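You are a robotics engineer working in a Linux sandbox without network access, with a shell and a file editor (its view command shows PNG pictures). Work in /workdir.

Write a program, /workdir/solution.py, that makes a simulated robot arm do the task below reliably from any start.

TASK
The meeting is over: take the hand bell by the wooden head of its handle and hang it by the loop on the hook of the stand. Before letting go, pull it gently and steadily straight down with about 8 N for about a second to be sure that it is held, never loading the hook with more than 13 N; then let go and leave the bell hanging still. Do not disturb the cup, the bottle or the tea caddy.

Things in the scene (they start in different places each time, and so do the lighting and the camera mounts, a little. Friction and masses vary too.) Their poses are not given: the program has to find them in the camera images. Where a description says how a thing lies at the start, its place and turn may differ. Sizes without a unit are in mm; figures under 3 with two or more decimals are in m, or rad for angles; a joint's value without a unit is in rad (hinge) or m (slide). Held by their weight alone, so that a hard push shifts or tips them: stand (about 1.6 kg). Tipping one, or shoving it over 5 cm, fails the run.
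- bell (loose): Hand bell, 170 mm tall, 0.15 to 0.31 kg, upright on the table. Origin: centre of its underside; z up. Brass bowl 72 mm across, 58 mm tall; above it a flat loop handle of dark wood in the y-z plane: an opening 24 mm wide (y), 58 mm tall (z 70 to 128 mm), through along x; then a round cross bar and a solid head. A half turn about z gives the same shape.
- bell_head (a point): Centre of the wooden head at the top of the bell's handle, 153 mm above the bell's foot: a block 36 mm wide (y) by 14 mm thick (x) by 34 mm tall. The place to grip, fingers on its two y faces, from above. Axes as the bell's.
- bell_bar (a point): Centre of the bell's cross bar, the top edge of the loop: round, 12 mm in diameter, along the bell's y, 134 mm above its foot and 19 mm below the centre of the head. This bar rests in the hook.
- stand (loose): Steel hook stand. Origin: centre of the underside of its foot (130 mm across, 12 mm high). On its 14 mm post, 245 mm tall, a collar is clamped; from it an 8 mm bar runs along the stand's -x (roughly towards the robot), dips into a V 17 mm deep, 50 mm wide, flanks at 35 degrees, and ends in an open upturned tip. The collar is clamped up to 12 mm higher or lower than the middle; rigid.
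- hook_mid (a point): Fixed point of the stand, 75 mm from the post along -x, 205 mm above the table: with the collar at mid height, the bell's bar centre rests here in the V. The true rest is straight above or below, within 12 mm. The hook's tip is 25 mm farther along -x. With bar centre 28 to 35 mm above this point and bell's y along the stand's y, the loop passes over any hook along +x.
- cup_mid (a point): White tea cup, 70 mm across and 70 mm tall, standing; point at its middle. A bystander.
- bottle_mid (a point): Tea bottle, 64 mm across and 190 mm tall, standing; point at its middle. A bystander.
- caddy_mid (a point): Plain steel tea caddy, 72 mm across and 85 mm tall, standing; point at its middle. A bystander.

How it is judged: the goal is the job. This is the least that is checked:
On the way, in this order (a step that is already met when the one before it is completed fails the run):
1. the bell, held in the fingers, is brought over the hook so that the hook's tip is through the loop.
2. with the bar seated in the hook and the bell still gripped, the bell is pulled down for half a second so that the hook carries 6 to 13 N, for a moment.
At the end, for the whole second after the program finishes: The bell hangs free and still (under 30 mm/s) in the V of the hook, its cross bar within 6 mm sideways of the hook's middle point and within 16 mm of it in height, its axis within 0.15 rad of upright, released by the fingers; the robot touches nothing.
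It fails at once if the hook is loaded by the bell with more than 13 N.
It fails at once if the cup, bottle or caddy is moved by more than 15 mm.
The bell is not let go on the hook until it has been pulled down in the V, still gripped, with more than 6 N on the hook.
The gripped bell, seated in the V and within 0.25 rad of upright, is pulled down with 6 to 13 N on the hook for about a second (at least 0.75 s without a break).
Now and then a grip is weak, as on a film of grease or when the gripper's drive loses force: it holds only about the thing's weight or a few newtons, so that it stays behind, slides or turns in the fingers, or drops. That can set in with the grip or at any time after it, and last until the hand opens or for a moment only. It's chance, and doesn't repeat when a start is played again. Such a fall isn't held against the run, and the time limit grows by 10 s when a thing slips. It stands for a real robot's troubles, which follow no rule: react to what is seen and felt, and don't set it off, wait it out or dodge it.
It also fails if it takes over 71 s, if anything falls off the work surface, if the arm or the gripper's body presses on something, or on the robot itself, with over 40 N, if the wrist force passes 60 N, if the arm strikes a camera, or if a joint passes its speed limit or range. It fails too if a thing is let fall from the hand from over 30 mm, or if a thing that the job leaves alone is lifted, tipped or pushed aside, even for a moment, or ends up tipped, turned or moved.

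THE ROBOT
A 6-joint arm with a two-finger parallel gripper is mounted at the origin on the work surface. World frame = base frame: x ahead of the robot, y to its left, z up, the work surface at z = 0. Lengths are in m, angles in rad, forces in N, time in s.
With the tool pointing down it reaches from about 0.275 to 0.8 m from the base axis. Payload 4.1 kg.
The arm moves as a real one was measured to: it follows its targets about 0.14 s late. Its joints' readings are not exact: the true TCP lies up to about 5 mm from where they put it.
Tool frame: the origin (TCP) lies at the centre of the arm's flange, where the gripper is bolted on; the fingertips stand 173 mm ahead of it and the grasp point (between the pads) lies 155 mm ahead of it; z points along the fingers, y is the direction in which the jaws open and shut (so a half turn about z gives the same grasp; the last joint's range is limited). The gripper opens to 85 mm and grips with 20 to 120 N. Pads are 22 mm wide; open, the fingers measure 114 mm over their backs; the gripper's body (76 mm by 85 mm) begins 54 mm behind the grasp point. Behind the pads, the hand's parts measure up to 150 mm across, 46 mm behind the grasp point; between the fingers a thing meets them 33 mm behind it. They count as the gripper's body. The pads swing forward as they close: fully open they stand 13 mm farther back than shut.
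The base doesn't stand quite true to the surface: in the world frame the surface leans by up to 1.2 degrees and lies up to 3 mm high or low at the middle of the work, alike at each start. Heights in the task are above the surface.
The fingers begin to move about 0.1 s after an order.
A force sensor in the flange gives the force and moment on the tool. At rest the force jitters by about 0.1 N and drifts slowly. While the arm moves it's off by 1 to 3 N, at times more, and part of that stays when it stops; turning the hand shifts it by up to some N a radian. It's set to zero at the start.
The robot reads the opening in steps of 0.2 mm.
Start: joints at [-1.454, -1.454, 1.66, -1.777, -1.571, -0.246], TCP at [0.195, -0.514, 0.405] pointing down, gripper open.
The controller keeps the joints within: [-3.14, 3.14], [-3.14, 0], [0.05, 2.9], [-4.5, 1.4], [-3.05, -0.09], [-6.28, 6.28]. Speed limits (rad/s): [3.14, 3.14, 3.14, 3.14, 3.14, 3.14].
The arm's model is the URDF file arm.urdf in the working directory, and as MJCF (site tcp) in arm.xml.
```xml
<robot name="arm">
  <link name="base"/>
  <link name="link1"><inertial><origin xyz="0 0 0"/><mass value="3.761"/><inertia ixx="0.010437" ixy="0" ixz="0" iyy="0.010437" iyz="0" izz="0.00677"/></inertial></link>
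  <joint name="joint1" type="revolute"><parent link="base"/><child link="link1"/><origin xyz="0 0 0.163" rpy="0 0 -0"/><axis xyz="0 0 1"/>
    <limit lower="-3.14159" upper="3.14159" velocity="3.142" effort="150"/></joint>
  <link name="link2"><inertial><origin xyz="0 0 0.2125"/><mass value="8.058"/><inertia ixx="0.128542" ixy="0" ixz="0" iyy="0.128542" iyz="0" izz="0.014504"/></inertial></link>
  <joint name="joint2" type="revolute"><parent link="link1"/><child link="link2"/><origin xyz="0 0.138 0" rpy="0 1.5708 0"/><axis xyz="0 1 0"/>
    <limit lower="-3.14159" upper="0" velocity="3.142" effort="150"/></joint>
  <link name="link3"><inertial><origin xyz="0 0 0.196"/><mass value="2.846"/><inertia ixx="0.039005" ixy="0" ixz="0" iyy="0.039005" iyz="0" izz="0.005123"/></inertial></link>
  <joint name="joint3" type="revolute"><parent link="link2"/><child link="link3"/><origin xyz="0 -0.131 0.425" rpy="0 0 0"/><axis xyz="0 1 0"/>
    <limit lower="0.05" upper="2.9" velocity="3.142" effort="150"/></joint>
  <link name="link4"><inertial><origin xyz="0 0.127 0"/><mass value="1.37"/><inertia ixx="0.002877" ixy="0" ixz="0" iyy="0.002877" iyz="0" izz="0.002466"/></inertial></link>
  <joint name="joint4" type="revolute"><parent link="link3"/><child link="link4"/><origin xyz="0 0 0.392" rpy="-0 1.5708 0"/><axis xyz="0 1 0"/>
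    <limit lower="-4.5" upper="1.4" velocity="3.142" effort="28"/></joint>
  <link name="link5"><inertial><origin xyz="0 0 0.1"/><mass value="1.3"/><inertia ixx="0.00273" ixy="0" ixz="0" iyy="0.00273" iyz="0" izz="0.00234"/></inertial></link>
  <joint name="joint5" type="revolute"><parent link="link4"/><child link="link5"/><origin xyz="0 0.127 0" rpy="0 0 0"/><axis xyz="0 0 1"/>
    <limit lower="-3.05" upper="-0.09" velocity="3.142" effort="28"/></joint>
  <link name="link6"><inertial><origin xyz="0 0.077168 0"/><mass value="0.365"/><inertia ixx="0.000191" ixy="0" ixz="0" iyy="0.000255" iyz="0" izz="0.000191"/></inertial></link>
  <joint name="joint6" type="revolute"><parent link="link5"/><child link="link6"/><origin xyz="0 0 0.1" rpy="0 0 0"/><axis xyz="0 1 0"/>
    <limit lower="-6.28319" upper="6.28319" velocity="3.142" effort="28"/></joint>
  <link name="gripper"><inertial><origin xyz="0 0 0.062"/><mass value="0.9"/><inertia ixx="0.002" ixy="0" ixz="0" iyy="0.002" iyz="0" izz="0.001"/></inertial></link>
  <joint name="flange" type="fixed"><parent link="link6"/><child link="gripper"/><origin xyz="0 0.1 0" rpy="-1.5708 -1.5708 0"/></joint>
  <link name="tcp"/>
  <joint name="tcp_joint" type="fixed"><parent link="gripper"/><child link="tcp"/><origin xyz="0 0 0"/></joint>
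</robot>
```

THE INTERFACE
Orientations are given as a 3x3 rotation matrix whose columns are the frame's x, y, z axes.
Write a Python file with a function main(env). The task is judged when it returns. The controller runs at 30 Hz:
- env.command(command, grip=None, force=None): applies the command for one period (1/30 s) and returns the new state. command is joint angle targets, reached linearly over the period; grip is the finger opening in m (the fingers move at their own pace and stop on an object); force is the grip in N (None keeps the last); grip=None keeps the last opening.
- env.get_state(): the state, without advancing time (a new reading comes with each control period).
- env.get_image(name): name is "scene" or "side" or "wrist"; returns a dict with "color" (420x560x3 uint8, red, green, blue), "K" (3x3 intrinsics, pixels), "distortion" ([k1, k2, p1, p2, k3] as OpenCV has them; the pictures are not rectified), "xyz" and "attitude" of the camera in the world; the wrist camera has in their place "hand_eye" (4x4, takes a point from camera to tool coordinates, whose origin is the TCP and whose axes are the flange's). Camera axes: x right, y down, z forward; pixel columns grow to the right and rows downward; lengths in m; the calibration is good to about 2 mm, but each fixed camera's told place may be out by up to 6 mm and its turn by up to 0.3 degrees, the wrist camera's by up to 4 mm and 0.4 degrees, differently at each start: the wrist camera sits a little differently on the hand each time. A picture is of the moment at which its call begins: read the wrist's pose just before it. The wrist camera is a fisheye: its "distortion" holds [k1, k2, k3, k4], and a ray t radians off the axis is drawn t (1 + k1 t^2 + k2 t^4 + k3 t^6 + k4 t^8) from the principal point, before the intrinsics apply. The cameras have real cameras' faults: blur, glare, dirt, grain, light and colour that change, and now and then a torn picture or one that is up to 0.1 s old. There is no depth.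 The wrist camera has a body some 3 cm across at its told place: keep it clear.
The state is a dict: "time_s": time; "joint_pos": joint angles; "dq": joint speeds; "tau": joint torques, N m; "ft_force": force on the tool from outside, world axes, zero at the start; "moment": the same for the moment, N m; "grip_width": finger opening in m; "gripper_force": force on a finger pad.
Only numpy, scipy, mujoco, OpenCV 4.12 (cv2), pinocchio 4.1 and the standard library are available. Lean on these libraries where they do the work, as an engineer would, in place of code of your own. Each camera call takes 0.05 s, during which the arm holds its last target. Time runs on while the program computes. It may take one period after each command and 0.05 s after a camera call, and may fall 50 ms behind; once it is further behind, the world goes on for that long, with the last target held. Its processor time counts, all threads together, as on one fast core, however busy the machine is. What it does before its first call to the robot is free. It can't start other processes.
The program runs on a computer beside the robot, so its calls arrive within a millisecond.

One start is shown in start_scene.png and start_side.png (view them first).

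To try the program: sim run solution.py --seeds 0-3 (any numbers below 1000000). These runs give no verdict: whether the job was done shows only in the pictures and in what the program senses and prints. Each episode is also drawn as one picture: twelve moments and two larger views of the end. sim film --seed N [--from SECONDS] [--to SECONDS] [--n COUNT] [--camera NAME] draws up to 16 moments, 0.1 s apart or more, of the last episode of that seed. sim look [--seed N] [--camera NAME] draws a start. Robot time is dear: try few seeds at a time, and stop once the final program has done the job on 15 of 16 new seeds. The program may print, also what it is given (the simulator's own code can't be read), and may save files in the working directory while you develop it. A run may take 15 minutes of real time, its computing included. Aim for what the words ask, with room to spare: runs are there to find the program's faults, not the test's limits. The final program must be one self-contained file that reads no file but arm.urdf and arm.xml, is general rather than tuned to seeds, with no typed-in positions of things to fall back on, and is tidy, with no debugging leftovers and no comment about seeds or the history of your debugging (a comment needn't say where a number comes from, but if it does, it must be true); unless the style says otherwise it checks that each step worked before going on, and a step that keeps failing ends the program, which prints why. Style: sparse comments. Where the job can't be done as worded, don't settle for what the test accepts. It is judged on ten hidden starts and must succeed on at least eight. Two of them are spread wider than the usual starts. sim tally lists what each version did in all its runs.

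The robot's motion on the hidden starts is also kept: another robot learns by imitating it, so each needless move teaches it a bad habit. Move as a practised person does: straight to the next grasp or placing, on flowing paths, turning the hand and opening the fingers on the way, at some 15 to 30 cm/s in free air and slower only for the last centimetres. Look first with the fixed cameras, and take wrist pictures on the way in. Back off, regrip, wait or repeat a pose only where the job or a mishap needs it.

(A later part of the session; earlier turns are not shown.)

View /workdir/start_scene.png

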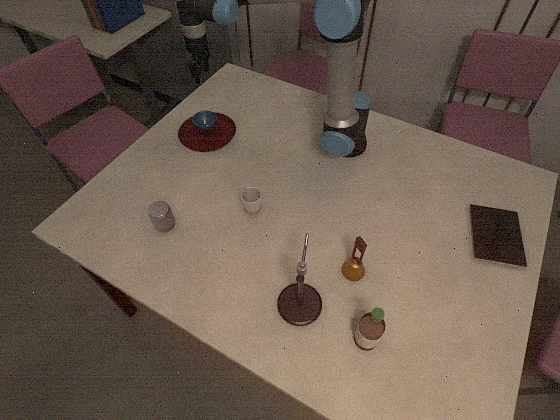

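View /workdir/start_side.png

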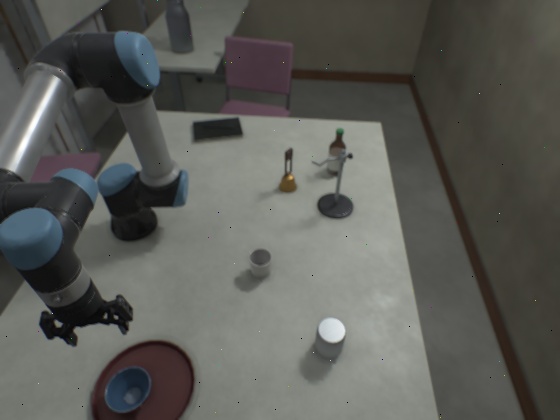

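```bash
cd /workdir; python - <<'E'
s=open('dev/p1.py').read()
s=s.replace("CADDY = rod([0, 0, 0], [0, 0, 85], 36, 36, 24)\nCUP = rod([0, 0, 0], [0, 0, 70], 28, 35, 24)\n","CUP_OR_CADDY = rod([0, 0, 0], [0, 0, 76], 33, 35, 24)\n")
s=s.replace('''def find_round(scene, views, shape, candidates, taken):
    """The place near one of the candidates where an upright round thing's outline fits best."""''','''def low_things(scene, views, candidates, taken):
    """The few places near the candidates that look most like the cup or the caddy."""''').replace("contour(shape + place","contour(CUP_OR_CADDY + place").replace("    return max(scored, key=lambda entry: entry[0])[1]","    return [place for score, place in sorted(scored, key=lambda entry: -entry[0])[:4] if score > 0.08]")
s=s.replace("(4, 200, SIZE)","(5, 400, 7)").replace("draws[:, :7]","draws").replace("[:16]]","[:30]]").replace("0.05 * spread @","0.1 * spread @")
open('dev/p1.py','w').write(s)
s=open('dev/t3.py').read()
s=s.replace("for n,sh in(('caddy',CADDY),('cup',CUP)): pl[n]=find_round(sc,V[:2],sh,","low=low_things(sc,V[:2],").replace("for n,c in(('cup',(0,0,255)),('caddy',(255,0,0)))","for l in low").replace("pl[n]+.075","l+.075").replace("16,c,1","16,(0,0,255),1")
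s=s.replace("    m0=","    print([((sc.fitted('pads',[View('wrist',i,hand,np.zeros(6),.0854)])[0].poses['wrist'][1]-sc.poses['wrist'][1])*1e3).round(1).tolist() for i in d['wrist']],[l[:2].round(2).tolist() for l in low])\n    m0=")
open('dev/t3.py','w').write(s)
E
python dev/t3.py | grep '^\['
cat > dev/p2.py <<'E'


# A hand pose is [x, y, z, yaw, pitch] of the grasp point; at zero pitch the fingers point down.

def attitude(pose):
    return turn(pose[3] * UP) @ turn(pose[4] * Y) @ np.diag([1.0, -1.0, -1.0])


def shift(vector):
    return np.r_[vector, 0, 0]


def curve(controls, count=120):
    """Points on the smooth curve that starts and ends on the controls and rounds their corners."""
    controls = np.asarray(controls)
    degree = min(2, len(controls) - 1)
    knots = np.r_[[0] * degree, np.linspace(0, 1, len(controls) - degree + 1), [1] * degree]
    return BSpline(knots, controls, degree)(np.linspace(0, 1, count))


def timed(path, arrival=0.05, slow=0.02):
    """One pose per period along the path, at the arrival speed over its last stretch."""
    steps = np.linalg.norm(np.diff(path, axis=0) * [1, 1, 1, 0.15, 0.2], axis=1) + 1e-9
    left = np.r_[np.cumsum(steps[::-1])[::-1], 0]
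    bend = np.linalg.norm(np.diff(np.diff(path[:, :3], axis=0) / steps[:, None], axis=0), axis=1) / steps[1:]
    speed = np.minimum(CRUISE, arrival + 2.5 * np.maximum(left - slow, 0))
    speed = np.minimum(speed, np.r_[0, np.sqrt(ACCELERATION / (bend + 1e-6)), 0])
    for i in range(len(steps)):
        speed[i + 1] = min(speed[i + 1], np.sqrt(speed[i] ** 2 + 2 * ACCELERATION * steps[i]))
    for i in reversed(range(len(steps))):
        speed[i] = min(speed[i], np.sqrt(speed[i + 1] ** 2 + 2 * ACCELERATION * steps[i]))
    times = np.r_[0, np.cumsum(2 * steps / (speed[1:] + speed[:-1]))]
    ticks = np.arange(-3 * DT, times[-1] + 4 * DT, DT)
    poses = np.array([np.interp(ticks, times, column) for column in path.T]).T
    return gaussian_filter1d(poses, 1.5, axis=0, mode="nearest", radius=3)


class Arm:
    """Plays a queue of hand poses, which can be bent towards a better goal on the way."""

    def __init__(self, env):
        self.env = env
        self.model = mujoco.MjModel.from_xml_path("arm.xml")
        self.data = mujoco.MjData(self.model)
        self.state = env.get_state()
        self.joints = np.array(self.state["joint_pos"])
        R, p = self.flange()
        self.target = np.r_[p + REACH * R[:, 2], heading(R[:, 0]), 0]
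        self.queue = np.zeros((0, 5))
        self.opening = None

    def kinematics(self, joints):
        self.data.qpos[:] = joints
        mujoco.mj_kinematics(self.model, self.data)
        mujoco.mj_comPos(self.model, self.data)
        site, J = self.data.site("tcp"), np.zeros((6, 6))
        mujoco.mj_jacSite(self.model, self.data, J[:3], J[3:], site.id)
        return site.xmat.reshape(3, 3).copy(), site.xpos.copy(), J

    def flange(self):
        return self.kinematics(self.state["joint_pos"])[:2]

    def step(self):
        if len(self.queue):
            self.target, self.queue = self.queue[0].copy(), self.queue[1:]
        goal = attitude(self.target)
        for _ in range(3):
            R, p, J = self.kinematics(self.joints)
            error = np.r_[self.target[:3] - REACH * goal[:, 2] - p, rotvec(goal @ R.T)]
            self.joints = self.joints + np.linalg.solve(J.T @ J + 1e-5 * np.eye(6), J.T @ error)
        self.state = self.env.command(self.joints, self.opening, GRIP_FORCE)

    def wait(self, seconds):
        for _ in range(round(seconds / DT)):
            self.step()

    def start(self, controls, **pace):
        self.queue = timed(curve([self.target, *controls]), **pace)[1:]

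    def finish(self):
        while len(self.queue):
            self.step()

    def move(self, controls, **pace):
        self.start(controls, **pace)
        self.finish()

    def goal(self):
        return self.queue[-1] if len(self.queue) else self.target

    def distance_left(self):
        return np.linalg.norm(np.diff(self.queue[:, :3], axis=0), axis=1).sum()

    def retarget(self, goal):
        change = goal - self.goal()
        count = int(4 + 60 * np.sqrt(np.linalg.norm(change * [1, 1, 1, 0.1, 0.1])))
        self.queue = np.vstack([self.queue] + [self.goal()] * (count - len(self.queue)))
        u = np.minimum(np.arange(1, len(self.queue) + 1) / count, 1)[:, None]
        self.queue = self.queue + change * u * u * (3 - 2 * u)

    def brake(self):
        if len(self.queue):
            self.queue = self.target + np.cumsum(np.linspace(0.85, 0, 6))[:, None] * (self.queue[0] - self.target)
        self.finish()

    def look(self, camera, count=1):
        """A picture, or the median of several; the path is hurried around it to keep the pace even."""
        if len(self.queue) > 6:
            self.queue = np.vstack([self.queue[:2].mean(0), self.queue[2:]])
            self.step()
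        state = self.env.get_state()
        shots = [self.env.get_image(camera) for _ in range(count)]
        if count > 1:
            shots[0]["color"] = np.sort([shot["color"] for shot in shots], axis=0)[count // 2]
        R, p, J = self.kinematics(state["joint_pos"])
        return View(camera, shots[0], (R, p), J @ state["dq"], state["grip_width"])
E
cat > dev/p3.py <<'E'


class Job:
    def __init__(self, env):
        self.arm = Arm(env)

    def run(self):
        arm = self.arm
        views = [arm.look(c, 3) for c in ("scene", "side")]
        wrist = arm.look("wrist")
        sc = self.scene = Scene(views + [wrist])
        sc.update("pads", [wrist])
        mp = survey(sc, views)
        sc.find('stand',views,[(turn(a*UP),peaks(mp['stand'],1)[0]) for a in np.arange(-1.2,1.21,.2)],[.004,.004,.004,.01,.01,.08])
        sc.find('bell',views,[(turn(a*UP),peaks(mp['bell'],1)[0]+.153*UP) for a in np.arange(8)*np.pi/8],[.005,.005,.004,.01,.01,.2])
        def grasp(near):
            R,p=sc.poses['bell']; return np.r_[p, near+wrap(heading(R[:,0])-near,np.pi),0]
        g=grasp(-.6); arm.opening=.066
        arm.start([g+shift(.14*UP),g+shift(.05*UP),g])
        marks=[.15,.09,.055,.03]
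        while len(arm.queue):
            arm.step()
            if marks and arm.distance_left()<marks[0]:
                marks.pop(0); v=arm.look('wrist'); sc.update('bell',[v]); sc.update('stand',[v]); arm.retarget(grasp(g[3]))
        arm.wait(.1);arm.opening=0;arm.wait(.6)
        v=arm.look('wrist');R,p=v.hand;r,t=sc.poses['bell'];sc.held=True;sc.place('bell',R.T@r,(t-p)@R,[.002,.001,.002,.01,.02,.02]);sc.update('bell',[v])
        def hang():
            x=np.r_[0,0,0,heading(sc.poses['stand'][0][:,0]),0];r,t=sc.poses['bell']
            x[:3]=sc.rest()+.004*UP-attitude(x)@(t+r@BAR-REACH*UP);return x
        h=hang();ax=sc.poses['stand'][0][:,0]
        arm.start([arm.target+shift(.08*UP),h+shift(-.13*ax+.023*UP),h+shift(-.04*ax+.023*UP),h+shift(.023*UP),h],arrival=.05,slow=.05)
        marks=[.2,.14,.1,.075,.055,.03]
        while len(arm.queue):
            arm.step()
            if marks and arm.distance_left()<marks[0]:
                marks.pop(0); v=arm.look('wrist'); sc.loosen('bell',[.001,0,.002,0,.02,0]);sc.update('bell',[v]); sc.update('stand',[v]); arm.retarget(hang())
        arm.wait(.5);F=[]
        for i in range(10): arm.step();F.append(arm.state['ft_force'])
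        F=np.mean(F,0)
        for i in range(150):
            arm.target[2]-=.002*DT;arm.step()
            if arm.state['ft_force'][2]-F[2]>5:break
        arm.wait(1.2)
        arm.opening=.066;arm.wait(.5)
        for i in range(5): arm.look('wrist');arm.wait(.07)
        arm.move([arm.target+shift(.07*UP)])


def main(env):
    Job(env).run()
E
sed -i 's/^REST = .*/&\nCRUISE, ACCELERATION = 0.28, 0.7\nGRIP_FORCE = 70/' dev/p1.py
cat > dev/tail.py <<'E'

import pickle,time,traceback
_L=dict(steps=[],fits=[],views=[])
_fit,_step,_look,_main=Scene.fitted,Arm.step,Arm.look,main
def fitted(self,name,views,*a,**k):
    r=_fit(self,name,views,*a,**k)
    if views[-1].camera=='wrist': _L['fits'].append((name,views[-1].n,dict(vars(self.fork())),dict(vars(r[0].fork())),r[1]))
    return r
def step(self):
    _step(self); _L['steps'].append((self.target.copy(),self.flange(),self.state,self.opening))
def look(self,*a):
    v=_look(self,*a); v.n=len(_L['views']); _L['views'].append((self.state['time_s'],(v.camera,v.shot,v.hand,v.twist,v.opening))); return v
Scene.fitted,Arm.step,Arm.look=fitted,step,look
def main(env):
    try: _main(env)
    except Exception: print(traceback.format_exc())
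    _L['end']=[env.get_image(c) for c in ('wrist','side','scene')]
    pickle.dump(_L,open('/workdir/data/run%s.pkl'%TAG,'wb'))
E
cat > dev/go.sh <<'E'
cd /workdir; cat dev/p1.py dev/p2.py dev/p3.py > solution.py
printf '%s\n' "$@" | xargs -P4 -I{} sh -c "(cat solution.py; echo 'TAG={}'; cat $EXTRA dev/tail.py) > dev/r_{}.py; sim run dev/r_{}.py --seeds {} > data/out{}.txt 2>&1; rm dev/r_{}.py"
for s in "$@"; do grep -v '^1 run' data/out$s.txt | sed 's/(forces smoothed[^)]*)//'; done
E
cat > dev/show.py <<'E'
import sys,pickle; sys.path[:0]=['.','dev']
import solution as S; from solution import *; from viz import *
np.set_printoptions(precision=1,suppress=True,linewidth=220,floatmode='fixed')
L=pickle.load(open(f'data/run{sys.argv[1]}.pkl','rb'))
def mk(d): s=Scene.__new__(Scene); vars(s).update(d); return s
if len(sys.argv)>2:
    for x,(R,p),s,o in L['steps'][::int(sys.argv[4]) if len(sys.argv)>4 else 1]:
        if float(sys.argv[2])<s['time_s']<float(sys.argv[3]): print('%.2f'%s['time_s'],x[:2]*1e3,'%.2f %.2f'%(x[2]*1e3,(p+.155*R[:,2])[2]*1e3),s['ft_force']@turn(x[3]*UP),s['moment']@turn(x[3]*UP)/.174,'%.1f %.0f'%(s['grip_width']*1e3,s['gripper_force']))
else:
    ims=[]
    for n,i,a,b,q in L['fits']:
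        t,v=L['views'][i];v=View(*v);b=mk(b)
        o=(b.rest()*1e3,'%.1f %.3f'%(b.collar*1e3,heading(b.poses['stand'][0][:,0]))) if n=='stand' else (b.poses['bell'][1]*1e3,b.poses['bell'][0][:2,2]*1e3,'%.3f'%heading(b.poses['bell'][0][:,0]))
        print('%.2f %-5s q=%.2f v=%.0f age=%.3f'%(t,n,q,np.linalg.norm(v.twist[:3])*1e3,b.age),np.array(getattr(b,'dbg',0)),*o)
        if q>0: ims.append(draw(S,b,n,v,260,'%.2f %.2f'%(t,q)))
    sheet(ims[:42],'pics/z.png',7)
E
bash dev/go.sh 2; python dev/show.py 2;  python dev/show.py 2 6.5 14
```

View /workdir/pics/z.png

```text
[[3.6, -1.1, 2.2], [3.6, -1.1, 2.2], [3.6, -1.1, 2.2]] [[0.61, -0.35], [0.45, -0.15]]
[[3.0, 2.5, 1.6], [2.9, 2.5, 1.6], [2.9, 2.5, 1.5]] [[0.65, -0.35]]
[[4.3, -0.5, 0.5], [4.3, -0.5, 0.5], [4.3, -0.5, 0.5]] [[0.65, -0.33], [0.46, 0.18]]
[[1.1, -0.1, 2.6], [1.1, -0.1, 2.6], [1.1, -0.0, 2.6]] [[0.68, -0.37], [0.44, -0.19]]
[[0.6, 0.1, -1.6], [0.7, 0.1, -1.6], [0.6, 0.1, -1.6]] [[0.62, -0.36]]
[[-1.3, -0.8, -0.5], [-1.3, -0.8, -0.6], [-1.3, -0.8, -0.6]] [[0.64, -0.36], [0.47, -0.16]]
[[1.4, -1.1, 3.6], [1.4, -1.1, 3.6], [1.4, -1.1, 3.6]] [[0.5, 0.18]]
[[1.5, 1.0, 1.9], [1.5, 1.0, 1.9], [1.5, 1.0, 1.9]] [[0.62, -0.33], [0.44, 0.14], [0.2, -0.53]]
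[[2.3, 1.3, 1.8], [2.3, 1.3, 1.8], [2.3, 1.3, 1.8]] []
[[1.4, -1.5, 1.9], [1.4, -1.5, 1.9], [1.4, -1.5, 2.0]] [[0.63, -0.3]]
[[3.7, 2.4, -0.6], [3.7, 2.4, -0.6], [3.7, 2.4, -0.6]] [[0.61, -0.3]]
[[4.5, -1.1, 0.0], [4.5, -1.1, 0.0], [4.5, -1.1, 0.0]] [[0.65, -0.31], [0.43, -0.2]]
[[0.1, 0.3, 3.3], [0.1, 0.3, 3.2], [0.1, 0.3, 3.2]] [[0.6, -0.4]]
[[1.4, -1.8, 2.6], [1.4, -1.8, 2.6], [1.4, -1.8, 2.6]] [[0.7, -0.35]]
[[3.0, -0.8, 1.7], [3.0, -0.8, 1.7], [3.0, -0.8, 1.7]] []
[[0.8, 3.4, 3.2], [0.8, 3.4, 3.2], [0.8, 3.4, 3.2]] [[0.64, -0.31], [0.46, -0.18], [0.63, -0.32]]
[[3.2, 0.6, 2.8], [3.2, 0.6, 2.8], [3.2, 0.6, 2.8]] [[0.68, -0.32]]
[[-1.1, 0.6, 3.1], [-1.1, 0.6, 3.1], [-1.1, 0.6, 3.1]] [[0.62, -0.37]]
[[3.5, -0.5, 3.4], [3.5, -0.5, 3.4], [3.5, -0.5, 3.4]] [[0.66, -0.29]]
[[2.0, 1.9, 1.0], [2.0, 1.9, 1.1], [2.1, 1.9, 1.0]] [[0.68, -0.32]]
seed 2: ran (15.89 s, 0.29 s of it while the program computed)
  peaks : {'wrist_N': 9.1, 'joint_speed': 0.46}
seed 2 drawn, picture: /workdir/pics/film_24_2.png
0.00 pads  q=0.79 v=1 age=0.000 [55.0  3.2] [0.0 0.0 0.0] [0.0 0.0] 0.000
2.61 bell  q=0.70 v=245 age=0.012 [54.0  0.8] [ 458.7 -144.8  148.7] [ 7.2 -3.4] 0.463
2.61 stand q=0.81 v=245 age=0.004 [79.0  0.6] [594.9  69.4 202.5] 0.7 -0.330
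3.02 bell  q=0.88 v=101 age=0.005 [94.0  0.4] [ 458.5 -145.7  147.8] [ 5.9 -3.4] 0.474
3.02 stand q=0.82 v=101 age=0.003 [91.0  3.1] [595.6  70.0 204.6] 1.6 -0.333
3.27 bell  q=0.89 v=147 age=-0.007 [152.0   0.3] [ 458.7 -145.3  148.5] [ 5.8 -3.4] 0.481
3.27 stand q=0.92 v=147 age=0.008 [59.0  0.2] [595.6  70.1 204.4] 1.7 -0.333
3.52 bell  q=0.90 v=103 age=-0.017 [147.0   0.7] [ 458.4 -145.3  148.4] [ 5.4 -3.1] 0.485
3.52 stand q=0.90 v=103 age=0.002 [52.0  0.1] [595.5  70.2 204.4] 1.8 -0.332
4.94 bell  q=0.93 v=0 age=0.000 [136.0   1.8] [ -0.7   0.1 153.1] [1.4 5.9] -0.004
6.16 bell  q=0.97 v=253 age=0.000 [134.0   0.4] [ -0.4   0.1 152.8] [6.0 5.2] -0.005
6.16 stand q=0.87 v=253 age=-0.004 [208.0   3.8] [595.1  70.0 204.4] 1.8 -0.324
6.41 bell  q=0.90 v=231 age=0.000 [135.0   0.0] [ -0.3   0.1 152.7] [7.6 5.2] -0.005
6.41 stand q=0.86 v=231 age=-0.005 [165.0   0.4] [595.0  69.9 204.4] 1.9 -0.323
6.72 bell  q=0.94 v=120 age=0.000 [136.0   0.1] [ -0.4   0.2 152.9] [8.0 5.1] -0.005
6.72 stand q=0.88 v=120 age=0.010 [155.0   1.4] [595.4  70.4 204.2] 1.8 -0.324
6.91 bell  q=0.93 v=128 age=0.000 [132.0   0.0] [ -0.4   0.2 152.9] [7.1 5.7] -0.006
6.91 stand q=0.95 v=128 age=0.004 [165.0   0.7] [595.3  70.3 204.0] 1.9 -0.322
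7.16 bell  q=0.96 v=84 age=0.000 [132.0   0.0] [ -0.2   0.2 152.7] [7.2 5.6] -0.006
7.16 stand q=0.96 v=84 age=0.003 [132.0   0.2] [595.3  70.3 203.8] 1.9 -0.322
7.67 bell  q=0.98 v=50 age=0.000 [125.0   0.1] [ -0.0   0.2 152.3] [8.5 5.5] -0.006
7.67 stand q=0.95 v=50 age=0.005 [107.0   0.1] [595.3  70.3 203.7] 2.0 -0.322
6.53 [494.4  93.7] 248.30 246.58 [ 0.1  0.8 -3.8] [ 0.0  0.7 -0.1] 35.9 70
6.56 [497.9  96.0] 248.54 246.99 [-0.0  1.8 -3.9] [ 0.5  0.9 -0.1] 35.9 70
6.59 [501.6  97.5] 248.71 247.40 [-1.2  1.6 -3.4] [ 0.8  0.5 -0.1] 35.9 70
6.62 [505.5  98.2] 248.84 247.78 [-1.4  1.0 -2.8] [ 0.8  0.6 -0.1] 35.9 70
6.66 [509.7  98.1] 248.90 248.05 [-1.8  0.8 -4.0] [ 1.0  0.6 -0.1] 35.9 70
6.69 [514.2  97.3] 248.92 248.31 [-1.2  2.3 -4.3] [ 1.0  0.6 -0.1] 35.9 70
6.72 [521.3  95.3] 248.88 248.49 [-1.2  4.1 -3.5] [ 0.9  0.7 -0.1] 35.9 70
6.81 [528.2  93.1] 248.81 248.68 [ 1.8  3.1 -1.7] [ 0.5 -1.4 -0.1] 35.9 70
6.84 [532.5  91.7] 248.76 248.68 [-0.7  2.5 -2.4] [ 0.3  0.5 -0.1] 35.9 70
6.88 [536.6  90.5] 248.71 248.68 [-1.0  2.0 -1.1] [ 0.3  1.0 -0.1] 35.9 70
6.91 [541.9  88.9] 248.65 248.65 [-2.1  1.9 -2.3] [ 0.2 -0.1 -0.2] 35.9 70
6.99 [546.6  87.3] 248.57 248.55 [ 0.8  1.1 -2.5] [ 0.0 -1.6 -0.1] 35.9 70
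7.03 [549.4  86.3] 248.48 248.48 [-0.9  2.7 -3.1] [ 0.1 -0.1 -0.1] 35.9 70
7.06 [552.0  85.4] 248.38 248.41 [-1.0  2.0 -3.1] [ 0.1  0.4 -0.1] 35.9 70
7.09 [554.4  84.5] 248.29 248.34 [-0.7  1.7 -2.9] [ 0.1 -0.5 -0.1] 35.9 70
7.12 [556.5  83.8] 248.25 248.28 [ 0.1  2.5 -2.5] [ 0.0 -0.2 -0.1] 35.9 70
7.16 [559.5  82.8] 248.21 248.21 [-0.4  1.9 -2.2] [ 0.0 -0.2 -0.1] 35.9 70
7.24 [562.1  81.8] 248.15 248.03 [-0.0  1.2 -2.6] [ 0.0 -1.1 -0.1] 35.9 70
7.28 [563.7  81.3] 248.04 247.99 [-0.7  0.9 -1.5] [ 0.0 -0.0 -0.1] 35.9 70
7.31 [565.3  80.8] 247.92 247.92 [-1.0  1.7 -2.5] [ 0.1  0.2 -0.1] 35.9 70
7.34 [566.8  80.2] 247.81 247.86 [-2.2  2.0 -3.4] [ 0.0 -0.3 -0.1] 35.9 70
7.38 [568.4  79.7] 247.76 247.80 [-1.4  2.3 -2.6] [-0.0 -0.1 -0.1] 35.9 70
7.41 [569.9  79.1] 247.74 247.72 [-1.0  1.6 -2.7] [-0.0 -0.1 -0.1] 35.9 70
7.44 [571.5  78.6] 247.73 247.61 [-0.8  1.3 -2.7] [ 0.0 -0.1 -0.1] 35.9 70
7.47 [573.1  78.1] 247.71 247.59 [-1.2  1.2 -2.7] [ 0.0  0.0 -0.1] 35.9 70
7.51 [574.7  77.5] 247.69 247.54 [-0.6  1.8 -3.7] [ 0.1 -0.1 -0.2] 35.9 70
7.54 [576.2  77.0] 247.64 247.49 [-1.1  1.6 -3.1] [ 0.0 -0.0 -0.1] 35.9 70
7.58 [577.8  76.4] 247.56 247.46 [-0.5  1.8 -2.5] [ 0.0 -0.0 -0.1] 35.9 70
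7.61 [579.4  75.9] 247.42 247.44 [-0.3  1.8 -1.8] [ 0.0 -0.0 -0.1] 35.9 70
7.64 [580.9  75.3] 247.19 247.37 [-0.7  1.7 -2.8] [ 0.0 -0.1 -0.1] 35.9 70
7.67 [583.2  74.6] 246.61 247.33 [-0.3  1.3 -3.0] [ 0.1 -0.0 -0.1] 35.9 70
7.76 [585.4  73.8] 245.74 246.88 [-1.2  1.4 -3.3] [-0.0 -0.7 -0.1] 35.9 70
7.79 [586.8  73.3] 244.90 246.68 [-1.8  2.3 -3.0] [ 0.1  0.1 -0.2] 35.9 70
7.83 [588.0  72.9] 243.89 246.26 [-1.7  1.2 -2.4] [ 0.0  0.2 -0.1] 35.9 70
7.86 [589.2  72.5] 242.77 245.71 [-1.6  1.0 -2.4] [ 0.0 -0.2 -0.1] 35.9 70
7.89 [590.3  72.1] 241.57 245.02 [-0.8  0.8 -2.6] [ 0.0 -0.0 -0.1] 35.9 70
7.92 [591.3  71.8] 240.31 244.19 [-1.1  1.4 -2.4] [ 0.1 -0.1 -0.1] 35.9 70
7.96 [592.2  71.5] 238.94 243.30 [-1.2  1.4 -1.9] [-0.0 -0.2 -0.1] 35.9 70
7.99 [592.9  71.2] 237.49 242.27 [-1.4  1.9 -2.2] [-0.0 -0.1 -0.1] 35.9 70
8.03 [593.6  71.0] 235.98 241.08 [-0.6  1.7 -2.0] [-0.0 -0.2 -0.1] 35.9 70
8.06 [594.1  70.8] 234.41 239.79 [-1.0  2.3 -1.6] [-0.1 -0.2 -0.1] 35.9 70
8.09 [594.5  70.7] 232.81 238.44 [-1.2  2.1 -1.1] [-0.0 -0.2 -0.1] 35.9 70
8.12 [594.8  70.5] 231.19 237.03 [-0.5  2.2 -1.3] [-0.0 -0.2 -0.1] 35.9 70
8.16 [595.1  70.5] 229.57 235.49 [-0.6  1.6 -2.2] [ 0.0 -0.2 -0.1] 35.9 70
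8.19 [595.2  70.4] 228.02 233.97 [ 0.1  1.8 -2.6] [-0.0 -0.2 -0.1] 35.9 70
8.22 [595.4  70.4] 226.63 232.42 [-0.9  1.1 -2.6] [ 0.0 -0.2 -0.1] 35.9 70
8.26 [595.4  70.3] 225.52 230.87 [-0.8  2.0 -3.1] [ 0.0 -0.2 -0.1] 35.9 70
8.29 [595.4  70.3] 224.75 229.37 [-1.0  2.1 -2.8] [ 0.0 -0.2 -0.0] 35.9 70
8.32 [595.5  70.3] 224.31 227.96 [-0.4  1.9 -3.0] [ 0.0 -0.1 -0.0] 35.9 70
8.36 [595.5  70.3] 224.11 226.76 [-1.1  1.6 -3.0] [-0.0 -0.1 -0.1] 35.9 70
8.39 [595.5  70.3] 224.05 225.78 [ 0.0  1.9 -3.1] [-0.0 -0.1 -0.0] 35.9 70
8.43 [595.5  70.3] 224.04 225.07 [ 0.4  1.7 -2.6] [-0.1 -0.0 -0.0] 35.9 70
8.46 [595.5  70.3] 224.04 224.60 [ 0.6  2.0 -3.0] [-0.0 -0.0  0.0] 35.9 70
8.49 [595.5  70.3] 224.04 224.26 [ 0.5  1.6 -2.9] [-0.0  0.0 -0.0] 35.9 70
8.53 [595.5  70.3] 224.04 224.06 [ 0.2  1.8 -2.9] [ 0.0 -0.0 -0.0] 35.9 70
8.56 [595.5  70.3] 224.04 223.95 [-0.1  1.5 -2.8] [ 0.0 -0.0 -0.0] 35.9 70
8.59 [595.5  70.3] 224.04 223.87 [-0.0  1.5 -3.0] [ 0.0 -0.0 -0.0] 35.9 70
8.62 [595.5  70.3] 224.04 223.83 [-0.1  1.4 -2.5] [-0.0 -0.0 -0.0] 35.9 70
8.66 [595.5  70.3] 224.04 223.78 [-0.2  1.5 -2.7] [-0.0 -0.0 -0.0] 35.9 70
8.69 [595.5  70.3] 224.04 223.75 [-0.5  1.2 -2.7] [-0.0  0.0 -0.0] 35.9 70
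8.72 [595.5  70.3] 224.04 223.76 [-0.1  1.6 -2.8] [ 0.0 -0.0 -0.0] 35.9 70
8.76 [595.5  70.3] 224.04 223.77 [-0.3  1.6 -2.8] [-0.0 -0.0 -0.0] 35.9 70
8.79 [595.5  70.3] 224.04 223.76 [-0.2  1.5 -2.4] [ 0.0 -0.0 -0.0] 35.9 70
8.82 [595.5  70.3] 224.04 223.74 [ 0.1  1.5 -2.7] [ 0.0 -0.0 -0.0] 35.9 70
8.86 [595.5  70.3] 224.04 223.73 [-0.2  1.5 -2.6] [ 0.0 -0.0 -0.0] 35.9 70
8.89 [595.5  70.3] 224.04 223.73 [-0.4  1.6 -2.6] [ 0.0 -0.0 -0.1] 35.9 70
8.93 [595.5  70.3] 224.04 223.75 [-0.3  1.4 -2.8] [ 0.0 -0.0 -0.0] 35.9 70
8.96 [595.5  70.3] 224.04 223.74 [-0.4  1.6 -2.5] [ 0.0 -0.0 -0.0] 35.9 70
8.99 [595.5  70.3] 224.04 223.75 [-0.4  1.6 -2.5] [ 0.0 -0.0 -0.0] 35.9 70
9.03 [595.5  70.3] 224.04 223.74 [-0.4  1.4 -2.7] [ 0.0 -0.0 -0.0] 35.9 70
9.06 [595.5  70.3] 224.04 223.76 [-0.2  1.5 -2.5] [ 0.0  0.0 -0.0] 35.9 70
9.09 [595.5  70.3] 224.04 223.75 [-0.1  1.1 -2.6] [ 0.0  0.0 -0.0] 35.9 70
9.12 [595.5  70.3] 224.04 223.74 [ 0.1  1.4 -2.7] [ 0.0 -0.0 -0.0] 35.9 70
9.16 [595.5  70.3] 224.04 223.76 [ 0.1  1.4 -2.9] [ 0.0 -0.0 -0.0] 35.9 70
9.19 [595.5  70.3] 224.04 223.76 [-0.0  1.5 -2.5] [ 0.0 -0.0 -0.0] 35.9 70
9.22 [595.5  70.3] 224.04 223.75 [ 0.2  1.5 -3.0] [ 0.0  0.0 -0.0] 35.9 70
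9.26 [595.5  70.3] 224.04 223.73 [-0.2  1.8 -2.6] [ 0.0 -0.0 -0.0] 35.9 70
9.29 [595.5  70.3] 223.97 223.74 [-0.1  1.4 -2.8] [ 0.0 -0.0 -0.0] 35.9 70
9.32 [595.5  70.3] 223.90 223.73 [ 0.2  1.4 -2.7] [ 0.0 -0.0 -0.0] 35.9 70
9.36 [595.5  70.3] 223.84 223.74 [ 0.1  1.4 -2.5] [ 0.0 -0.0 -0.0] 35.9 70
9.39 [595.5  70.3] 223.77 223.69 [ 0.1  1.6 -2.5] [ 0.0 -0.0 -0.1] 35.9 70
9.43 [595.5  70.3] 223.70 223.66 [-0.3  1.5 -2.4] [ 0.0 -0.0 -0.0] 35.9 70
9.46 [595.5  70.3] 223.64 223.58 [-0.2  1.7 -2.0] [-0.0 -0.0 -0.0] 35.9 70
9.49 [595.5  70.3] 223.57 223.53 [-0.3  1.3 -2.6] [ 0.0 -0.0 -0.0] 35.9 70
9.53 [595.5  70.3] 223.50 223.47 [-0.4  1.0 -2.6] [ 0.0 -0.0 -0.0] 35.9 70
9.56 [595.5  70.3] 223.44 223.40 [-0.3  1.1 -2.4] [-0.0 -0.0 -0.1] 35.9 70
9.59 [595.5  70.3] 223.37 223.34 [-0.5  1.2 -2.5] [ 0.0 -0.0 -0.1] 35.9 70
9.62 [595.5  70.3] 223.30 223.28 [-0.6  1.1 -2.0] [-0.0 -0.0 -0.1] 35.9 70
9.66 [595.5  70.3] 223.24 223.20 [-0.0  1.4 -2.1] [ 0.0  0.0 -0.1] 35.9 70
9.69 [595.5  70.3] 223.17 223.15 [-0.4  1.5 -2.4] [-0.0 -0.0 -0.0] 35.9 70
9.72 [595.5  70.3] 223.10 223.08 [-0.3  1.2 -2.6] [-0.0  0.0 -0.0] 35.9 70
9.76 [595.5  70.3] 223.04 223.01 [-0.6  1.2 -2.2] [-0.0 -0.0 -0.0] 35.9 70
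9.79 [595.5  70.3] 222.97 222.95 [-0.4  1.5 -2.0] [-0.0 -0.0 -0.1] 35.9 70
9.82 [595.5  70.3] 222.90 222.86 [-0.4  1.5 -2.3] [-0.0 -0.0 -0.1] 35.9 70
9.86 [595.5  70.3] 222.84 222.83 [-0.3  1.6 -2.5] [ 0.0 -0.0 -0.1] 35.9 70
9.89 [595.5  70.3] 222.77 222.74 [-0.6  1.6 -2.7] [ 0.0 -0.0 -0.0] 35.9 70
9.93 [595.5  70.3] 222.70 222.68 [-0.6  1.3 -2.6] [ 0.0 -0.0 -0.1] 35.9 70
9.96 [595.5  70.3] 222.64 222.58 [-0.5  1.3 -2.8] [ 0.0 -0.0 -0.1] 35.9 70
9.99 [595.5  70.3] 222.57 222.55 [-0.5  1.6 -2.4] [ 0.0 -0.0 -0.1] 35.9 70
10.03 [595.5  70.3] 222.50 222.47 [-0.7  1.9 -2.3] [-0.0 -0.0 -0.1] 35.9 70
10.06 [595.5  70.3] 222.44 222.39 [-0.4  1.4 -2.3] [-0.0 -0.1 -0.0] 35.9 70
10.09 [595.5  70.3] 222.37 222.35 [-0.2  1.4 -2.5] [ 0.0 -0.0 -0.1] 35.9 70
10.12 [595.5  70.3] 222.30 222.27 [-0.3  1.3 -2.4] [ 0.0 -0.0 -0.0] 35.9 70
10.16 [595.5  70.3] 222.24 222.21 [-0.5  1.6 -2.8] [-0.0 -0.0 -0.0] 35.9 70
10.19 [595.5  70.3] 222.17 222.12 [-0.5  1.3 -2.7] [ 0.0 -0.1 -0.1] 35.9 70
10.22 [595.5  70.3] 222.10 222.08 [-0.2  1.5 -2.9] [ 0.0 -0.0 -0.0] 35.9 70
10.26 [595.5  70.3] 222.04 222.04 [-0.4  1.1 -2.7] [ 0.1 -0.0 -0.1] 35.9 70
10.29 [595.5  70.3] 221.97 221.92 [-0.4  1.3 -3.1] [ 0.0 -0.0 -0.1] 35.9 70
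10.32 [595.5  70.3] 221.90 221.89 [-0.1  1.4 -3.0] [ 0.1 -0.0 -0.0] 35.9 70
10.36 [595.5  70.3] 221.84 221.81 [-0.1  1.3 -2.7] [ 0.0  0.0 -0.1] 35.9 70
10.39 [595.5  70.3] 221.77 221.73 [-0.6  1.7 -2.4] [ 0.0  0.1 -0.1] 35.9 70
10.43 [595.5  70.3] 221.70 221.68 [-0.7  1.4 -2.3] [-0.0  0.2 -0.1] 35.9 70
10.46 [595.5  70.3] 221.64 221.65 [-0.6  1.3 -2.0] [ 0.0  0.4 -0.1] 35.9 70
10.49 [595.5  70.3] 221.57 221.59 [-0.9  1.0 -2.1] [-0.0  0.5 -0.1] 35.9 70
10.53 [595.5  70.3] 221.50 221.54 [-1.0  1.4 -1.9] [-0.1  0.7 -0.1] 35.9 70
10.56 [595.5  70.3] 221.44 221.49 [-0.9  1.5 -1.1] [-0.1  0.8 -0.1] 35.9 70
10.59 [595.5  70.3] 221.37 221.48 [-1.1  1.2 -0.6] [-0.1  1.1 -0.1] 35.9 70
10.62 [595.5  70.3] 221.30 221.43 [-1.1  1.5 -0.4] [-0.1  1.3 -0.1] 35.9 70
10.66 [595.5  70.3] 221.24 221.36 [-1.2  1.7 -0.4] [-0.2  1.5 -0.1] 35.9 70
10.69 [595.5  70.3] 221.17 221.33 [-1.1  1.6  0.6] [-0.2  1.7 -0.0] 35.9 70
10.72 [595.5  70.3] 221.10 221.34 [-1.4  1.8  0.4] [-0.3  1.8 -0.0] 35.9 71
10.76 [595.5  70.3] 221.04 221.26 [-1.8  1.6  0.7] [-0.3  2.0 -0.1] 35.9 71
10.79 [595.5  70.3] 220.97 221.22 [-1.8  1.2  1.3] [-0.4  2.2 -0.1] 35.9 71
10.82 [595.5  70.3] 220.90 221.19 [-1.9  1.3  1.4] [-0.4  2.6 -0.0] 35.9 71
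10.86 [595.5  70.3] 220.84 221.13 [-2.3  1.3  2.2] [-0.4  2.8 -0.0] 35.9 71
10.89 [595.5  70.3] 220.77 221.14 [-2.0  1.1  2.6] [-0.4  3.0 -0.1] 35.9 71
10.93 [595.5  70.3] 220.77 221.10 [-2.1  0.8  2.8] [-0.5  3.2 -0.1] 35.9 71
10.96 [595.5  70.3] 220.77 221.04 [-2.1  0.8  2.8] [-0.5  3.4 -0.0] 35.9 71
10.99 [595.5  70.3] 220.77 221.04 [-1.9  1.0  3.1] [-0.6  3.5  0.0] 35.9 71
11.03 [595.5  70.3] 220.77 221.04 [-2.4  1.0  3.6] [-0.6  3.5 -0.1] 35.9 71
11.06 [595.5  70.3] 220.77 221.02 [-2.5  0.9  3.3] [-0.6  3.6 -0.1] 35.9 71
11.09 [595.5  70.3] 220.77 221.00 [-2.5  1.0  3.3] [-0.6  3.6  0.0] 35.9 71
11.12 [595.5  70.3] 220.77 221.02 [-2.3  0.9  3.5] [-0.6  3.6 -0.0] 35.9 71
11.16 [595.5  70.3] 220.77 221.01 [-2.6  0.9  3.5] [-0.7  3.7 -0.1] 35.9 71
11.19 [595.5  70.3] 220.77 220.96 [-2.3  0.8  3.5] [-0.6  3.6 -0.1] 35.9 71
11.22 [595.5  70.3] 220.77 220.99 [-2.1  0.9  3.3] [-0.6  3.6 -0.0] 35.9 71
11.26 [595.5  70.3] 220.77 221.01 [-2.4  0.9  3.6] [-0.6  3.6 -0.0] 35.9 71
11.29 [595.5  70.3] 220.77 220.98 [-2.5  1.0  3.6] [-0.6  3.6 -0.1] 35.9 71
11.32 [595.5  70.3] 220.77 220.98 [-2.5  0.8  3.5] [-0.7  3.6 -0.1] 35.9 71
11.36 [595.5  70.3] 220.77 220.98 [-2.6  0.6  3.4] [-0.7  3.6 -0.0] 35.9 71
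11.39 [595.5  70.3] 220.77 221.00 [-2.7  0.7  3.4] [-0.6  3.6  0.0] 35.9 71
11.43 [595.5  70.3] 220.77 221.01 [-2.7  0.7  3.5] [-0.7  3.6 -0.1] 35.9 71
11.46 [595.5  70.3] 220.77 221.01 [-2.6  1.0  3.4] [-0.6  3.7 -0.1] 35.9 71
11.49 [595.5  70.3] 220.77 221.01 [-2.7  0.9  3.3] [-0.6  3.6 -0.0] 35.9 71
11.53 [595.5  70.3] 220.77 221.01 [-2.6  1.0  3.4] [-0.6  3.6  0.0] 35.9 71
11.56 [595.5  70.3] 220.77 221.00 [-2.5  1.0  3.4] [-0.6  3.6 -0.1] 35.9 71
11.59 [595.5  70.3] 220.77 220.96 [-2.4  0.9  3.4] [-0.6  3.6 -0.1] 35.9 71
11.62 [595.5  70.3] 220.77 220.98 [-2.1  1.1  3.3] [-0.6  3.6 -0.0] 35.9 71
11.66 [595.5  70.3] 220.77 221.00 [-2.6  0.8  3.7] [-0.6  3.6  0.0] 35.9 71
11.69 [595.5  70.3] 220.77 221.01 [-2.4  0.5  3.6] [-0.6  3.6 -0.0] 35.9 71
11.72 [595.5  70.3] 220.77 220.96 [-2.3  0.7  3.6] [-0.6  3.6 -0.1] 35.9 71
11.76 [595.5  70.3] 220.77 221.02 [-2.4  1.0  3.4] [-0.6  3.6 -0.0] 35.9 71
11.79 [595.5  70.3] 220.77 220.97 [-2.4  1.1  3.5] [-0.7  3.6  0.0] 35.9 71
11.82 [595.5  70.3] 220.77 221.00 [-2.5  0.7  3.5] [-0.6  3.6 -0.1] 35.9 71
11.86 [595.5  70.3] 220.77 221.00 [-2.4  0.8  3.5] [-0.6  3.6 -0.1] 35.9 71
11.89 [595.5  70.3] 220.77 220.99 [-2.4  0.7  3.1] [-0.6  3.6 -0.0] 35.9 71
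11.93 [595.5  70.3] 220.77 221.00 [-2.3  0.7  3.5] [-0.6  3.6  0.0] 35.9 71
11.96 [595.5  70.3] 220.77 220.98 [-2.5  0.9  3.4] [-0.6  3.6 -0.1] 35.9 71
11.99 [595.5  70.3] 220.77 220.98 [-2.5  0.7  3.5] [-0.6  3.6 -0.1] 35.9 71
12.03 [595.5  70.3] 220.77 221.00 [-2.4  0.9  3.3] [-0.6  3.6 -0.0] 35.9 71
12.06 [595.5  70.3] 220.77 221.01 [-2.4  0.6  3.1] [-0.6  3.6  0.0] 35.9 71
12.09 [595.5  70.3] 220.77 220.98 [-2.3  0.8  3.5] [-0.6  3.6 -0.0] 35.9 71
12.12 [595.5  70.3] 220.77 220.97 [-2.3  0.8  3.5] [-0.6  3.6 -0.1] 35.9 71
12.16 [595.5  70.3] 220.77 220.98 [-2.4  0.8  3.3] [-0.6  3.6 -0.0] 35.9 71
12.19 [595.5  70.3] 220.77 220.99 [-2.7  1.1  3.4] [-0.6  3.5  0.0] 35.9 71
12.22 [595.5  70.3] 220.77 220.87 [ 0.3  1.1 -0.5] [-0.0  0.1 -0.0] 39.3 0
12.26 [595.5  70.3] 220.77 220.81 [0.0 1.0 0.4] [ 0.0 -0.0 -0.0] 44.1 0
12.29 [595.5  70.3] 220.77 220.79 [-0.1  1.4 -0.2] [-0.0 -0.0 -0.0] 49.1 0
12.32 [595.5  70.3] 220.77 220.81 [-0.1  1.3  0.1] [ 0.0  0.0 -0.0] 54.0 0
12.36 [595.5  70.3] 220.77 220.76 [-0.2  1.5  0.1] [ 0.0 -0.0 -0.0] 58.8 0
12.39 [595.5  70.3] 220.77 220.77 [-0.1  1.2  0.2] [ 0.0 -0.0 -0.0] 63.7 0
12.43 [595.5  70.3] 220.77 220.73 [ 0.0  1.7 -0.0] [-0.0 -0.0 -0.0] 65.7 0
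12.46 [595.5  70.3] 220.77 220.78 [0.5 1.4 0.0] [ 0.0  0.0 -0.0] 66.0 0
12.49 [595.5  70.3] 220.77 220.78 [0.2 1.1 0.1] [-0.0  0.0 -0.0] 66.0 0
12.53 [595.5  70.3] 220.77 220.80 [0.2 1.2 0.3] [ 0.0 -0.0  0.0] 66.0 0
12.56 [595.5  70.3] 220.77 220.77 [-0.2  1.3  0.2] [ 0.0 -0.0 -0.0] 66.0 0
12.59 [595.5  70.3] 220.77 220.75 [-0.1  1.1  0.1] [-0.0  0.0 -0.0] 66.0 0
12.68 [595.5  70.3] 220.77 220.74 [-0.0  1.4  0.1] [ 0.0 -0.0 -0.0] 66.0 0
12.71 [595.5  70.3] 220.77 220.75 [0.2 1.3 0.2] [0.0 0.0 0.0] 66.0 0
12.79 [595.5  70.3] 220.77 220.75 [-0.2  1.1  0.0] [ 0.0  0.0 -0.0] 66.0 0
12.82 [595.5  70.3] 220.77 220.76 [-0.0  1.2  0.4] [ 0.0  0.0 -0.0] 66.0 0
12.91 [595.5  70.3] 220.77 220.78 [0.2 1.5 0.1] [ 0.0 -0.0  0.0] 66.0 0
12.94 [595.5  70.3] 220.77 220.76 [-0.1  1.1  0.4] [ 0.0 -0.0 -0.0] 66.0 0
13.03 [595.5  70.3] 220.77 220.77 [0.0 1.3 0.6] [ 0.0  0.0 -0.0] 66.0 0
13.06 [595.5  70.3] 220.77 220.77 [0.1 1.3 0.1] [ 0.0 -0.0 -0.0] 66.0 0
13.14 [595.5  70.3] 220.77 220.81 [0.0 1.3 0.1] [-0.0  0.0 -0.0] 66.0 0
13.18 [595.5  70.3] 220.77 220.75 [0.1 1.2 0.2] [ 0.0 -0.0 -0.0] 66.0 0
13.21 [595.5  70.3] 220.79 220.77 [0.0 1.4 0.1] [ 0.0 -0.0 -0.0] 66.0 0
13.24 [595.5  70.3] 220.88 220.75 [-0.4  1.2 -0.1] [ 0.0  0.0 -0.0] 66.0 0
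13.28 [595.5  70.3] 221.18 220.77 [0.0 1.6 0.5] [ 0.0 -0.0 -0.0] 66.0 0
13.31 [595.5  70.3] 221.86 220.83 [-0.1  1.4 -0.1] [-0.0 -0.0 -0.0] 66.0 0
13.34 [595.5  70.3] 223.11 220.92 [ 0.1  1.2 -0.1] [0.0 0.1 0.0] 66.0 0
13.38 [595.5  70.3] 225.06 221.25 [ 0.3  1.4 -0.5] [ 0.0  0.0 -0.0] 66.0 0
13.41 [595.5  70.3] 227.75 221.84 [-0.2  1.1 -0.9] [ 0.1 -0.0 -0.0] 66.0 0
13.44 [595.5  70.3] 231.12 222.87 [-0.5  1.6 -0.9] [ 0.0 -0.1 -0.1] 66.0 0
13.47 [595.5  70.3] 234.97 224.39 [-0.2  1.8 -1.1] [ 0.0 -0.0 -0.1] 66.0 0
13.51 [595.5  70.3] 239.04 226.53 [-0.6  2.2 -0.7] [ 0.0 -0.1 -0.1] 66.0 0
13.54 [595.5  70.3] 243.06 229.19 [-1.3  2.0 -1.3] [ 0.1 -0.1 -0.1] 66.0 0
13.57 [595.5  70.3] 246.85 232.34 [-0.5  1.4 -1.7] [ 0.1 -0.0 -0.1] 66.0 0
13.61 [595.5  70.3] 250.37 235.81 [-0.4  0.7 -0.8] [ 0.0 -0.0 -0.0] 66.0 0
13.64 [595.5  70.3] 253.60 239.42 [ 0.4  1.8 -0.0] [ 0.0 -0.0 -0.0] 66.0 0
13.68 [595.5  70.3] 256.57 243.06 [ 0.3  1.6 -0.6] [ 0.0 -0.0 -0.0] 66.0 0
13.71 [595.5  70.3] 259.30 246.57 [-1.2  0.8 -0.8] [ 0.1 -0.1 -0.1] 66.0 0
13.74 [595.5  70.3] 261.82 249.91 [-0.2  0.8 -1.5] [ 0.1 -0.0 -0.0] 66.0 0
13.78 [595.5  70.3] 264.13 253.10 [ 0.0  2.2 -0.0] [ 0.1 -0.0 -0.0] 66.0 0
13.81 [595.5  70.3] 266.27 256.01 [-0.4  1.5  0.1] [ 0.1 -0.0 -0.1] 66.0 0
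13.84 [595.5  70.3] 268.23 258.73 [ 0.1  1.0 -0.5] [ 0.1  0.0 -0.0] 66.0 0
13.88 [595.5  70.3] 270.07 261.28 [-0.8  1.9 -0.9] [ 0.0 -0.0 -0.0] 66.0 0
13.91 [595.5  70.3] 271.81 263.67 [-0.5  1.9 -0.4] [ 0.1 -0.0 -0.0] 66.0 0
13.94 [595.5  70.3] 273.51 265.80 [-0.4  2.3 -0.6] [ 0.1 -0.0 -0.1] 66.0 0
13.97 [595.5  70.3] 275.18 267.84 [-0.7  2.1 -0.4] [ 0.0 -0.0 -0.1] 66.0 0
```

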